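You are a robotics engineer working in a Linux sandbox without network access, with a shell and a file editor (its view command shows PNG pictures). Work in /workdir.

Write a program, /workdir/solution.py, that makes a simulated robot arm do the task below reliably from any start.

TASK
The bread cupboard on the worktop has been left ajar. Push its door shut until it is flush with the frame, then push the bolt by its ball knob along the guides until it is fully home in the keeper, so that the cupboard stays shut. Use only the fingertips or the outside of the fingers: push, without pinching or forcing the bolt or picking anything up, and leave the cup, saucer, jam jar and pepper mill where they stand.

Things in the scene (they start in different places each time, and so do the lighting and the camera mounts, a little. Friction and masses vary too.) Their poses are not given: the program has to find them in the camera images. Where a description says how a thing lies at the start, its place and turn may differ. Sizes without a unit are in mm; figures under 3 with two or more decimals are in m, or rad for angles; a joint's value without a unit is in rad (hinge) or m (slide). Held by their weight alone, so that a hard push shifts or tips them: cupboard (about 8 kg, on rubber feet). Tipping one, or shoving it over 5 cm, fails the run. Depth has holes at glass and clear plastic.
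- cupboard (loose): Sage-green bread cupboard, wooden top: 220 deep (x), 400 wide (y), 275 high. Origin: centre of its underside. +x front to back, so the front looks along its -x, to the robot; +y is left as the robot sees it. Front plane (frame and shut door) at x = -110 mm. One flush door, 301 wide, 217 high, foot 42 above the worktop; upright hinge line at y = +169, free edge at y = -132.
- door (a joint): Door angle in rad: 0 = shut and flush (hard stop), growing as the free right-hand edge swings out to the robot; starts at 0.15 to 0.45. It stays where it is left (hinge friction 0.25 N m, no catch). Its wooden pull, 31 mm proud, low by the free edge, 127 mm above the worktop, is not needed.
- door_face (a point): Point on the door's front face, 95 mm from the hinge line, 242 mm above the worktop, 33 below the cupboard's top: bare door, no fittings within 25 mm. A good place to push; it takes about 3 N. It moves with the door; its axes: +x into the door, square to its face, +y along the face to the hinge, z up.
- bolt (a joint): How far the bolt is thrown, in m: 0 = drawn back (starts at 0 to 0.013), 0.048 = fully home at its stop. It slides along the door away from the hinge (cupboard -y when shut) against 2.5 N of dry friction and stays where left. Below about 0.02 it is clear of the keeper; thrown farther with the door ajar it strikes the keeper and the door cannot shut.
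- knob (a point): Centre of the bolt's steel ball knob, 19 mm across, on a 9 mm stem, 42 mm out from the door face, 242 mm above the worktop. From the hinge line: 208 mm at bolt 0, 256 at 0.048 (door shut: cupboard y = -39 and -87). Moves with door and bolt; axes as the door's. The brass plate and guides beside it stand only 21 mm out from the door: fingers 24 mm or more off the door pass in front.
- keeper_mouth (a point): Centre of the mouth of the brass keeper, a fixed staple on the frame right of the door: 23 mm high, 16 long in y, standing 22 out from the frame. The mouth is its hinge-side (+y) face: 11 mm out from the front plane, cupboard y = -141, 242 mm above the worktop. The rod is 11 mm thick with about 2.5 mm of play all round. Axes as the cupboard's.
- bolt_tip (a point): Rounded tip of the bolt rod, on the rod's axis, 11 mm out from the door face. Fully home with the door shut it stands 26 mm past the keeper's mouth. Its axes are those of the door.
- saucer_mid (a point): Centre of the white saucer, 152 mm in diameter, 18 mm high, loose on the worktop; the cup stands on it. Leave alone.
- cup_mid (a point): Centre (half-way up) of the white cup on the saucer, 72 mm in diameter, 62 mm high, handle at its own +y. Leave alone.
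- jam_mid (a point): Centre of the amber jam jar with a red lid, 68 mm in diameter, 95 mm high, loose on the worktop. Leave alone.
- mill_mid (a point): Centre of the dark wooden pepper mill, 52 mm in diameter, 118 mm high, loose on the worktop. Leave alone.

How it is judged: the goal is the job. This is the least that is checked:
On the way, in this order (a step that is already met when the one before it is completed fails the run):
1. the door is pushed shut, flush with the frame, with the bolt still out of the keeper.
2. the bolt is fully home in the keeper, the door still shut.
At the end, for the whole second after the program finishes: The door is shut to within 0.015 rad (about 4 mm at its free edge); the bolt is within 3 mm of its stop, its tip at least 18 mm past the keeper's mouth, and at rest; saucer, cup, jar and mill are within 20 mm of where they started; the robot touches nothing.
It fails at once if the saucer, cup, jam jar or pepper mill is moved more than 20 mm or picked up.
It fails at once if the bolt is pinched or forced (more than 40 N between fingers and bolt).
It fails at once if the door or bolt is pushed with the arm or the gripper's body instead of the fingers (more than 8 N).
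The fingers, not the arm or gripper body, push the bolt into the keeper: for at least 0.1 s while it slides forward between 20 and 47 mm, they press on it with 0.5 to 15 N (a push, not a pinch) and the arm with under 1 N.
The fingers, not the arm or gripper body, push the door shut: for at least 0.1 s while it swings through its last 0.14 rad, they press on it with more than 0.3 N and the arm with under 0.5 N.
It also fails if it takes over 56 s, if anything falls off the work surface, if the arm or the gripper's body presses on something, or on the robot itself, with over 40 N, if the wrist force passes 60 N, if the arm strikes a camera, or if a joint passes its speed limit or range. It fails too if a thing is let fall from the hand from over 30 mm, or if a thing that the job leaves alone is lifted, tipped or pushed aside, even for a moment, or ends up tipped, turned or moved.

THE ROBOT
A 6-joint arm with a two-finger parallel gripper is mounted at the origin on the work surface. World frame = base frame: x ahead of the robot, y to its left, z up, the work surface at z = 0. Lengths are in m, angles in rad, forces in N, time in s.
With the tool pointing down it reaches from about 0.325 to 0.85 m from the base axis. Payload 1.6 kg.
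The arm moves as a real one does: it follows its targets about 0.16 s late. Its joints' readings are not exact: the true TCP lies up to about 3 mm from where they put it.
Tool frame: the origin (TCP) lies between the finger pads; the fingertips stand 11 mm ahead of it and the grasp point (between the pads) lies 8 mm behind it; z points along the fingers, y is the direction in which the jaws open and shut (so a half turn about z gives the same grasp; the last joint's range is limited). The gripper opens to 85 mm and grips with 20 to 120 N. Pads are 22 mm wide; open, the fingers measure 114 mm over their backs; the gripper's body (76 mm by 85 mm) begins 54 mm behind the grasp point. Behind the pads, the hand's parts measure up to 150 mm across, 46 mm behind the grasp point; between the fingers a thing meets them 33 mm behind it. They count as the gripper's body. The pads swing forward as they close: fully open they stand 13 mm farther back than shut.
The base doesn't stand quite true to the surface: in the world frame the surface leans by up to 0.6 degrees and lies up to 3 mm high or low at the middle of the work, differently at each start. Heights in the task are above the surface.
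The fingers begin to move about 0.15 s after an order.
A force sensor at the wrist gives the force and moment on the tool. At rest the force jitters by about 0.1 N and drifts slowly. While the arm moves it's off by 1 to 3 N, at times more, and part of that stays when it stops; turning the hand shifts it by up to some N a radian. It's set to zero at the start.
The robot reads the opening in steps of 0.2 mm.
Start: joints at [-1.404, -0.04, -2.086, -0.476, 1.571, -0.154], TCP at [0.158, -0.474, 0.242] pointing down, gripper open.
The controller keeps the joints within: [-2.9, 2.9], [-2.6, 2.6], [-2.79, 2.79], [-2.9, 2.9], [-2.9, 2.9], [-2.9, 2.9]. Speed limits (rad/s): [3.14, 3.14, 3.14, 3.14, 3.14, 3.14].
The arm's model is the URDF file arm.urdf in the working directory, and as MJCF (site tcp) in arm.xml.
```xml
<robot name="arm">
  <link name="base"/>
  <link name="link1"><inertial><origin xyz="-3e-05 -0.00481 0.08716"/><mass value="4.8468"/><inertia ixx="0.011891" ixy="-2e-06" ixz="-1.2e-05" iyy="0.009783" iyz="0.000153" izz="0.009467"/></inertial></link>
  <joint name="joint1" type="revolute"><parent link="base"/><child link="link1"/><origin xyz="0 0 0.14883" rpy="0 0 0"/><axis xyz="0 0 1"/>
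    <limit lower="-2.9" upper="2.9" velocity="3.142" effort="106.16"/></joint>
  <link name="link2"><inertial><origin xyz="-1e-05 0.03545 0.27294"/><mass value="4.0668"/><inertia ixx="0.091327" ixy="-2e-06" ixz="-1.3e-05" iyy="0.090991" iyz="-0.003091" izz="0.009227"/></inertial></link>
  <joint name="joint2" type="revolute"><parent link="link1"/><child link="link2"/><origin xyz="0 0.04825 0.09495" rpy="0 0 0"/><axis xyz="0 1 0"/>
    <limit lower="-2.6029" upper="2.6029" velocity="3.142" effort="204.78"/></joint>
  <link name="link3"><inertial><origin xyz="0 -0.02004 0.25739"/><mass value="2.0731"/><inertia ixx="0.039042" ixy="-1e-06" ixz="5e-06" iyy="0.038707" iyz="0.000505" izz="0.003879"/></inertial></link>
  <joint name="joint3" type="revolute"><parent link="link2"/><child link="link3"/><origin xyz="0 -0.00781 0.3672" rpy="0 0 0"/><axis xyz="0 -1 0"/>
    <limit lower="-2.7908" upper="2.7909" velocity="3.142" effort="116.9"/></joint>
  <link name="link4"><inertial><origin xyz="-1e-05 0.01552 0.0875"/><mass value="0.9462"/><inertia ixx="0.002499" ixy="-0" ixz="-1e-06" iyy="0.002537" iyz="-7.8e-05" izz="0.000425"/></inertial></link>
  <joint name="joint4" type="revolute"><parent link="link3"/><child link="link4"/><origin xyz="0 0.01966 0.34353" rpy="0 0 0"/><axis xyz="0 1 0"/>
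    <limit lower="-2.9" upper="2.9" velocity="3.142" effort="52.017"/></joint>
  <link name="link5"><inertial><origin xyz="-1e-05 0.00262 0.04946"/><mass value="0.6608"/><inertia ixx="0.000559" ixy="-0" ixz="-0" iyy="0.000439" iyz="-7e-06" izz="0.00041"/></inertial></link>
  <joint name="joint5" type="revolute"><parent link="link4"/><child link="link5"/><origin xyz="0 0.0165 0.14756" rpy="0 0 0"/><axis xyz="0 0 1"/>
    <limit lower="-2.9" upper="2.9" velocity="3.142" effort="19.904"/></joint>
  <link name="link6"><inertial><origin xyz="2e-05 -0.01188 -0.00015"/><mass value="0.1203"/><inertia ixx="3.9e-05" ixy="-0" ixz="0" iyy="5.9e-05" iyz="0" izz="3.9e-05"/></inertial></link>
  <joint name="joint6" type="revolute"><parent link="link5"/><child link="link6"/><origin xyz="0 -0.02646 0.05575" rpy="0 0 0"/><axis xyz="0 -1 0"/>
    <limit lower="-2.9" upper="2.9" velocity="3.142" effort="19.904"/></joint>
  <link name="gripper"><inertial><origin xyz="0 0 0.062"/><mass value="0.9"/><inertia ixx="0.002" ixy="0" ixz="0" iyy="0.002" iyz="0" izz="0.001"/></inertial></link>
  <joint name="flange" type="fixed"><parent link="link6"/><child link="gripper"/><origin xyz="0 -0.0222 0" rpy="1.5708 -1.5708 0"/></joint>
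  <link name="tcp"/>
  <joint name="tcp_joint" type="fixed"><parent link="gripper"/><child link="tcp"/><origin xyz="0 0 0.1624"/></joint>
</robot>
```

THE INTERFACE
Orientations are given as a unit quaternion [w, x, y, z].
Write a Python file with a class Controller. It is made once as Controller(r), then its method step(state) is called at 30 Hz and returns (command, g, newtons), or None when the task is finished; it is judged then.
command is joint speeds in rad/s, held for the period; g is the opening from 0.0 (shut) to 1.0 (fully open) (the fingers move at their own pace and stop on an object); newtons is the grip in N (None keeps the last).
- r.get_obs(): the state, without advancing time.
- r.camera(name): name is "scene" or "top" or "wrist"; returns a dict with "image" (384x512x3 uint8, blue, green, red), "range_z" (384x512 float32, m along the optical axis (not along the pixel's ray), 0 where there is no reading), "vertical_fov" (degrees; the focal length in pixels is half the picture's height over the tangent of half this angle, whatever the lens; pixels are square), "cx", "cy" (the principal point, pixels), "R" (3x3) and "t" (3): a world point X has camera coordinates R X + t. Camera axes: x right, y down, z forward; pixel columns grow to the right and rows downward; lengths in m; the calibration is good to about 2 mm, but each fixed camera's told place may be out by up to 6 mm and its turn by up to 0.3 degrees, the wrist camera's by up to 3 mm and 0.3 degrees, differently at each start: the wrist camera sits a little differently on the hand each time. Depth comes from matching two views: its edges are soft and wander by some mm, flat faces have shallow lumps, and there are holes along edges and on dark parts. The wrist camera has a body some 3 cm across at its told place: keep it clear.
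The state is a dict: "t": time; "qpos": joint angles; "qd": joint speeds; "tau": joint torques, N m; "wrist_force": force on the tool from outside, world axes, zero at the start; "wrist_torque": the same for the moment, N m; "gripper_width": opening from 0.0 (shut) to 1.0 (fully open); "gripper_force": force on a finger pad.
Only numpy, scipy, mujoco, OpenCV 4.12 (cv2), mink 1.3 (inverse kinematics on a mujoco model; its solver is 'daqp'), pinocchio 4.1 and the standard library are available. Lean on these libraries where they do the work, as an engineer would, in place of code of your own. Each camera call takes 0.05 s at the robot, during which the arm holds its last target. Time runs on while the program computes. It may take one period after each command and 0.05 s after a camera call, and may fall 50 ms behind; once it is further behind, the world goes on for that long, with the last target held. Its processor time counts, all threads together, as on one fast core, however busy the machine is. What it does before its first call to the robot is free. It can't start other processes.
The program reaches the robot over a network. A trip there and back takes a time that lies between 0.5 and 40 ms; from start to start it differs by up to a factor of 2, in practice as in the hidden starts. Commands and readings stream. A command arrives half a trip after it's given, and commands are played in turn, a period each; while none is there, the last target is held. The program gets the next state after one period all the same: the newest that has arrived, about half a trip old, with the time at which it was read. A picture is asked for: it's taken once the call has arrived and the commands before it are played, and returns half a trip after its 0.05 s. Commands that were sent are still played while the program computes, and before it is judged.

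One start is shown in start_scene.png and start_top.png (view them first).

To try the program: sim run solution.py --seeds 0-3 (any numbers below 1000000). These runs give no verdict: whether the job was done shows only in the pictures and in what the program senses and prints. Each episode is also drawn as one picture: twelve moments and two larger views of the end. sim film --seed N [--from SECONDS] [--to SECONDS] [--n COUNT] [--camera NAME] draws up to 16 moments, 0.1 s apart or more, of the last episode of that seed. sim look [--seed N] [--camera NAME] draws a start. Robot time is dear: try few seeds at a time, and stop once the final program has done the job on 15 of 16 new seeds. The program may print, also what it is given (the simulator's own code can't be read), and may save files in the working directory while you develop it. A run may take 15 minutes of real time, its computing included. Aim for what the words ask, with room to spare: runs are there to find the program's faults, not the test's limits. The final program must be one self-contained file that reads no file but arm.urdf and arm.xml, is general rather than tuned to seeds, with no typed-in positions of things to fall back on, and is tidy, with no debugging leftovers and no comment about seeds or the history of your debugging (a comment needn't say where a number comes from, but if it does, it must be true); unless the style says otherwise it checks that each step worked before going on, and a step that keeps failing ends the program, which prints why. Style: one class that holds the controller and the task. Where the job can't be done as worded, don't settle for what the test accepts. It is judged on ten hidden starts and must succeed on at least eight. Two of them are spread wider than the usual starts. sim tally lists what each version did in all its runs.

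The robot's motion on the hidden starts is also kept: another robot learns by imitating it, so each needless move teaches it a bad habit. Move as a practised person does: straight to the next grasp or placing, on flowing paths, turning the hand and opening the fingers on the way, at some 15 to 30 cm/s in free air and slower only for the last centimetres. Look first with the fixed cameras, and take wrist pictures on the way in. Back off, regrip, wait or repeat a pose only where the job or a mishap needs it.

View /workdir/start_scene.png

View /workdir/start_top.png

```bash
cd /workdir; ls -la; cat arm.xml; sim --help; sim run --help; sim look --help; sim film --help; nproc
```

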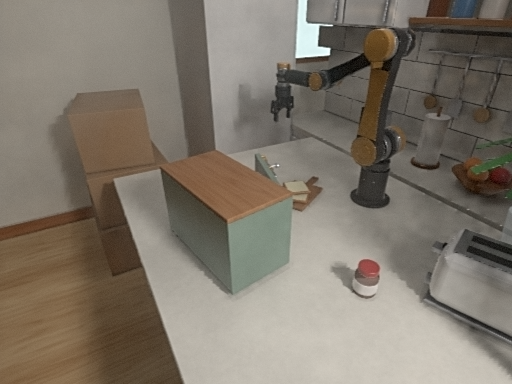

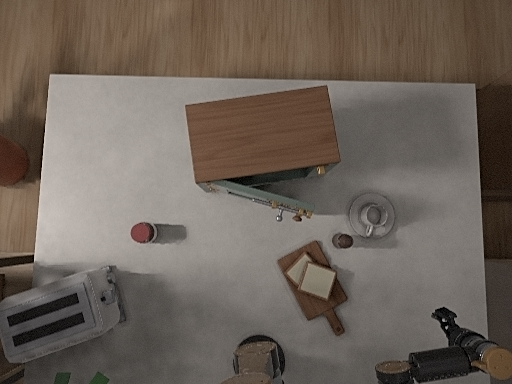

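```text
total 532
drwxr-xr-x  3 agent agent   4096 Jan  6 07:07 .
drwxr-xr-x 23 root  root    4096 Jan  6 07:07 ..
-rw-r--r--  1 agent agent   3058 Jan  1  1970 arm.urdf
-rw-r--r--  1 agent agent   2099 Jan  1  1970 arm.xml
drwxr-xr-x  2 agent agent   4096 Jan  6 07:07 pics
-rw-r--r--  1 agent agent 258699 Jan  1  1970 start_scene.png
-rw-r--r--  1 agent agent 261199 Jan  1  1970 start_top.png
<mujoco model="arm">
  <compiler angle="radian" eulerseq="XYZ"/>
  <worldbody>
    <body name="link1" pos="0 0 0.14883" euler="0 0 0">
      <joint name="joint1" axis="0 0 1" range="-2.9 2.9" armature="0.575"/>
      <inertial pos="-3e-05 -0.00481 0.08716" mass="4.8468" fullinertia="0.011891 0.009783 0.009467 -2e-06 -1.2e-05 0.000153"/>
      <body name="link2" pos="0 0.04825 0.09495" euler="0 0 0">
        <joint name="joint2" axis="0 1 0" range="-2.6029 2.6029" armature="0.982"/>
        <inertial pos="-1e-05 0.03545 0.27294" mass="4.0668" fullinertia="0.091327 0.090991 0.009227 -2e-06 -1.3e-05 -0.003091"/>
        <body name="link3" pos="0 -0.00781 0.3672" euler="0 0 0">
          <joint name="joint3" axis="0 -1 0" range="-2.7908 2.7909" armature="0.412"/>
          <inertial pos="0 -0.02004 0.25739" mass="2.0731" fullinertia="0.039042 0.038707 0.003879 -1e-06 5e-06 0.000505"/>
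          <body name="link4" pos="0 0.01966 0.34353" euler="0 0 0">
            <joint name="joint4" axis="0 1 0" range="-2.9 2.9" armature="0.0703"/>
            <inertial pos="-1e-05 0.01552 0.0875" mass="0.9462" fullinertia="0.002499 0.002537 0.000425 -0 -1e-06 -7.8e-05"/>
            <body name="link5" pos="0 0.0165 0.14756" euler="0 0 0">
              <joint name="joint5" axis="0 0 1" range="-2.9 2.9" armature="0.0204"/>
              <inertial pos="-1e-05 0.00262 0.04946" mass="0.6608" fullinertia="0.000559 0.000439 0.00041 -0 -0 -7e-06"/>
              <body name="link6" pos="0 -0.02646 0.05575" euler="0 0 0">
                <joint name="joint6" axis="0 -1 0" range="-2.9 2.9" armature="0.0141"/>
                <inertial pos="2e-05 -0.01188 -0.00015" mass="0.1203" fullinertia="3.9e-05 5.9e-05 3.9e-05 -0 0 0"/>
                <body name="gripper" pos="0 -0.0222 0" euler="1.5708 -1.5708 0">
                  <inertial pos="0 0 0.062" mass="0.9" diaginertia="0.002 0.002 0.001"/>
                  <site name="tcp" pos="0 0 0.1624"/>
                </body>
              </body>
            </body>
          </body>
        </body>
      </body>
    </body>
  </worldbody>
</mujoco>usage: sim [-h] {run,look,film,tally} ...

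positional arguments:
  {run,look,film,tally}

options:
  -h, --help            show this help message and exit
usage: sim run [-h] [--seeds SEEDS] [--film] program

positional arguments:
  program

options:
  -h, --help     show this help message and exit
  --seeds SEEDS
  --film
usage: sim look [-h] [--seed SEED] [--camera CAMERA]

options:
  -h, --help       show this help message and exit
  --seed SEED
  --camera CAMERA
usage: sim film [-h] [--seed SEED] [--from START] [--to STOP] [--n N]
                [--camera CAMERA]

options:
  -h, --help       show this help message and exit
  --seed SEED
  --from START
  --to STOP
  --n N
  --camera CAMERA
4
```

```bash
cd /workdir; for s in 1 2 3 4 5 6; do sim look --seed $s --camera top; done; sim look --seed 1 --camera wrist; sim look --seed 1; ls pics
mkdir -p data; cat > grab.py <<'E'
import numpy as np, pickle, time, os
class Controller:
    def __init__(s, r):
        s.r=r
    def step(s, st):
        d={n:s.r.camera(n) for n in ('top','scene','wrist')}
        d['st']=st
        k=len(os.listdir('data'))
        pickle.dump(d,open('data/g%d_%d.pkl'%(k,os.getpid()),'wb'))
        print(k,st)
        return None
E
sim run grab.py --seeds 0-5; ls data
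```

```text
picture: /workdir/pics/look_1.png
picture: /workdir/pics/look_2.png
picture: /workdir/pics/look_3.png
picture: /workdir/pics/look_4.png
picture: /workdir/pics/look_5.png
picture: /workdir/pics/look_6.png
picture: /workdir/pics/look_7.png
picture: /workdir/pics/look_8.png
look_1.png
look_2.png
look_3.png
look_4.png
look_5.png
look_6.png
look_7.png
look_8.png
seed 0: ran (1.45 s)
  peaks (forces smoothed over 0.04 s; joint_speed as a share of its limit): {'wrist_N': 0.01, 'joint_speed': 0.0}
  printed:
    3 {'t': 0.0, 'qpos': array([-1.40334611, -0.03977734, -2.08635508, -0.47341507,  1.56994468,
           -0.15381022]), 'qd': array([ 0.00094761, -0.00077236, -0.001698  , -0.00069107, -0.0017323 ,
           -0.00026096]), 'tau': array([-2.74042064e-02, -1.96909420e+01,  1.97424088e+01, -4.31462006e+00,
           -3.43201988e-03,  5.56114675e-03]), 'wrist_force': array([0., 0., 0.]), 'wrist_torque': array([-2.77938275e-05, -3.91068032e-04,  2.36561120e-04]), 'gripper_force': 0.0, 'gripper_width': 0.9988992974238876}
seed 1: ran (1.46 s)
  peaks (forces smoothed over 0.04 s; joint_speed as a share of its limit): {'wrist_N': 0.01, 'joint_speed': 0.0}
  printed:
    2 {'t': 0.0, 'qpos': array([-1.40495634, -0.03977277, -2.08636183, -0.47341739,  1.57040059,
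           -0.15379747]), 'qd': array([-0.00038042,  0.00024982, -0.00190403, -0.00033787,  0.00212899,
            0.00170364]), 'tau': array([ 1.41435743e-01, -1.98159244e+01,  1.97101151e+01, -4.31047466e+00,
            2.25115561e-02,  1.29751810e-02]), 'wrist_force': array([0., 0., 0.]), 'wrist_torque': array([0.0045327 , 0.00302163, 0.00170797]), 'gripper_force': 0.0, 'gripper_width': 0.9988992974238876}
seed 2: ran (1.46 s)
  peaks (forces smoothed over 0.04 s; joint_speed as a share of its limit): {'wrist_N': 0.01, 'joint_speed': 0.0}
  printed:
    0 {'t': 0.0, 'qpos': array([-1.40263783, -0.03977288, -2.08869755, -0.47343937,  1.57115715,
           -0.15379388]), 'qd': array([-0.00077511, -0.00136301,  0.00129731,  0.00058854,  0.00128383,
           -0.00187114]), 'tau': array([-6.54009362e-02, -1.96815470e+01,  1.65908113e+01, -4.29609559e+00,
           -3.01220016e-03, -1.00173665e-02]), 'wrist_force': array([0., 0., 0.]), 'wrist_torque': array([-6.95821009e-05,  6.58502407e-04,  4.96572353e-04]), 'gripper_force': 0.0, 'gripper_width': 0.9988992974238876}
seed 3: ran (1.46 s)
  peaks (forces smoothed over 0.04 s; joint_speed as a share of its limit): {'wrist_N': 0.02, 'joint_speed': 0.0}
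  printed:
    1 {'t': 0.0, 'qpos': array([-1.4026389 , -0.03977352, -2.08870171, -0.47341299,  1.57222928,
           -0.15380051]), 'qd': array([-1.00104291e-03,  9.13373945e-04,  5.41191352e-06,  6.97931992e-04,
           -4.30120335e-04, -9.58676216e-04]), 'tau': array([-1.62513103e-01, -1.98206917e+01,  1.65511415e+01, -4.27403142e+00,
           -2.41522598e-03, -1.99555596e-03]), 'wrist_force': array([0., 0., 0.]), 'wrist_torque': array([-0.00356834,  0.0005589 ,  0.00272024]), 'gripper_force': 0.0, 'gripper_width': 0.9988992974238876}
seed 4: ran (1.45 s)
  peaks (forces smoothed over 0.04 s; joint_speed as a share of its limit): {'wrist_N': 0.02, 'joint_speed': 0.0}
  printed:
    4 {'t': 0.0, 'qpos': array([-1.40495403, -0.03977249, -2.08870196, -0.47343369,  1.57033116,
           -0.15380043]), 'qd': array([-0.00019583,  0.00029733, -0.00080518, -0.00125075, -0.001035  ,
            0.00061876]), 'tau': array([ 1.10861128e-01, -1.98581279e+01,  1.65443576e+01, -4.28654492e+00,
           -7.93279748e-03, -7.59590512e-03]), 'wrist_force': array([0., 0., 0.]), 'wrist_torque': array([ 0.000633  , -0.00118391,  0.00554014]), 'gripper_force': 0.0, 'gripper_width': 0.9988992974238876}
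seed 5: ran (1.45 s)
  peaks (forces smoothed over 0.04 s; joint_speed as a share of its limit): {'wrist_N': 0.01, 'joint_speed': 0.0}
  printed:
    5 {'t': 0.0, 'qpos': array([-1.40264265, -0.03977797, -2.08636151, -0.47339875,  1.5705    ,
           -0.15380674]), 'qd': array([ 4.84785010e-04,  2.13848426e-03, -2.36896453e-04, -1.50786961e-03,
            4.99571283e-04, -3.67371297e-05]), 'tau': array([-5.21026815e-02, -1.96908399e+01,  1.97481624e+01, -4.30183210e+00,
           -1.83685863e-02,  6.46064255e-03]), 'wrist_force': array([0., 0., 0.]), 'wrist_torque': array([-0.00533178, -0.00187524, -0.00045487]), 'gripper_force': 0.0, 'gripper_width': 0.9988992974238876}
6 run
g0_1291.pkl
g1_1293.pkl
g2_1289.pkl
g3_1288.pkl
g4_1820.pkl
g5_1823.pkl
```

```bash
cd /workdir; cat > m.py <<'E'
import cv2,numpy as np,pickle,glob
ims=[cv2.imread(f'pics/look_{i}.png') for i in range(1,9)]
print([i.shape for i in ims])
ims=[cv2.resize(i,(512,384)) for i in ims]
cv2.imwrite('m.png',np.vstack([np.hstack(ims[:3]),np.hstack(ims[3:6]),np.hstack(ims[6:8]+[ims[0]*0])]))
np.set_printoptions(precision=4,suppress=True)
import mujoco
m=mujoco.MjModel.from_xml_path('arm.xml');dd=mujoco.MjData(m)
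for f in sorted(glob.glob('data/g*')):
    d=pickle.load(open(f,'rb'))
    for n in ('top','scene','wrist'):
        c=d[n];print(n,c['vertical_fov'],c['cx'],c['cy'],-c['R'].T@c['t'],c['R'][2])
    dd.qpos[:]=d['st']['qpos'];mujoco.mj_kinematics(m,dd)
    R=dd.site_xmat[0].reshape(3,3);p=dd.site_xpos[0]
    print('cam in tool',R.T@(-c['R'].T@c['t']-p)); print(R.T@c['R'].T)
print(R,p,c.keys())
d=pickle.load(open(sorted(glob.glob('data/g*'))[0],'rb'))
rows=[]
for n in ('top','scene','wrist'):
    c=d[n];z=c['range_z'];lo,hi=np.percentile(z[z>0],[1,80])
    v=cv2.applyColorMap(np.clip((z-lo)/(hi-lo)*255,0,255).astype('uint8'),cv2.COLORMAP_TURBO);v[z==0]=0
    rows.append(np.vstack([c['image'],v]))
cv2.imwrite('m2.png',np.hstack(rows))
E
python3 m.py
```

View /workdir/m.png

View /workdir/m2.png

```text
[(384, 512, 3), (384, 512, 3), (384, 512, 3), (384, 512, 3), (384, 512, 3), (384, 512, 3), (384, 512, 3), (384, 512, 3)]
top 52.433985746654415 257.5299011821915 186.13169801465156 [0.3993 0.0233 1.3148] [ 0.1336 -0.0177 -0.9909]
scene 61.81933730065794 260.1534401074893 198.43906131475183 [0.9822 0.8075 0.7434] [-0.3919 -0.7362 -0.5517]
wrist 53.03366747992337 254.66170586693877 186.05851056275657 [ 0.2033 -0.5482  0.3711] [-0.1039  0.3152 -0.9433]
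cam in tool [ 0.0851 -0.0192 -0.1309]
[[-0.0007 -0.9448 -0.3276]
 [ 1.     -0.0008 -0.0001]
 [-0.0001 -0.3276  0.9448]]
top 52.433985746654415 257.5299011821915 186.13169801465156 [0.4016 0.0118 1.3127] [ 0.1115  0.013  -0.9937]
scene 61.81933730065794 260.1534401074893 198.43906131475183 [0.9753 0.795  0.7431] [-0.3915 -0.7322 -0.5573]
wrist 53.03366747992337 254.66170586693877 186.05851056275657 [ 0.2033 -0.5482  0.3712] [-0.1029  0.3154 -0.9434]
cam in tool [ 0.0851 -0.0192 -0.1309]
[[-0.0008 -0.9448 -0.3275]
 [ 1.     -0.0008 -0.0001]
 [-0.0001 -0.3275  0.9448]]
top 52.433985746654415 257.5299011821915 186.13169801465156 [0.4011 0.0161 1.3113] [ 0.1282  0.0002 -0.9918]
scene 61.81933730065794 260.1534401074893 198.43906131475183 [0.9728 0.7854 0.7095] [-0.414  -0.7289 -0.5452]
wrist 53.03366747992337 254.66170586693877 186.05851056275657 [ 0.202  -0.5493  0.3725] [-0.1035  0.3131 -0.944 ]
cam in tool [ 0.0851 -0.0192 -0.1309]
[[-0.0007 -0.9448 -0.3275]
 [ 1.     -0.0008 -0.0001]
 [-0.0001 -0.3275  0.9448]]
top 52.433985746654415 257.5299011821915 186.13169801465156 [ 0.4079 -0.0023  1.2918] [ 0.1272  0.0027 -0.9919]
scene 61.81933730065794 260.1534401074893 198.43906131475183 [0.9643 0.8022 0.7589] [-0.3944 -0.7264 -0.5628]
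wrist 53.03366747992337 254.66170586693877 186.05851056275657 [ 0.2029 -0.5489  0.3725] [-0.1045  0.3129 -0.944 ]
cam in tool [ 0.0851 -0.0192 -0.1309]
[[-0.0008 -0.9448 -0.3275]
 [ 1.     -0.0008 -0.0001]
 [-0.0001 -0.3275  0.9448]]
top 52.433985746654415 257.5299011821915 186.13169801465156 [0.399  0.0046 1.3175] [ 0.133   0.0139 -0.991 ]
scene 61.81933730065794 260.1534401074893 198.43906131475183 [0.9846 0.8235 0.7376] [-0.4198 -0.733  -0.5352]
wrist 53.03366747992337 254.66170586693877 186.05851056275657 [ 0.2019 -0.5487  0.3711] [-0.104   0.3153 -0.9433]
cam in tool [ 0.0851 -0.0192 -0.1309]
[[-0.0008 -0.9448 -0.3275]
 [ 1.     -0.0008 -0.0001]
 [-0.0001 -0.3275  0.9448]]
top 52.433985746654415 257.5299011821915 186.13169801465156 [0.4004 0.0161 1.3005] [ 0.1226 -0.0104 -0.9924]
scene 61.81933730065794 260.1534401074893 198.43906131475183 [0.9706 0.7879 0.7435] [-0.3859 -0.7406 -0.5501]
wrist 53.03366747992337 254.66170586693877 186.05851056275657 [ 0.2033 -0.5488  0.3725] [-0.1042  0.3129 -0.944 ]
cam in tool [ 0.0851 -0.0192 -0.1309]
[[-0.0008 -0.9448 -0.3275]
 [ 1.     -0.0008 -0.0001]
 [-0.0001 -0.3275  0.9448]]
[[ 0.3164 -0.9486 -0.0007]
 [-0.9486 -0.3164  0.0023]
 [-0.0024 -0.0001 -1.    ]] [ 0.1581 -0.4738  0.2418] dict_keys(['image', 'range_z', 'vertical_fov', 'cx', 'cy', 'R', 't'])
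```

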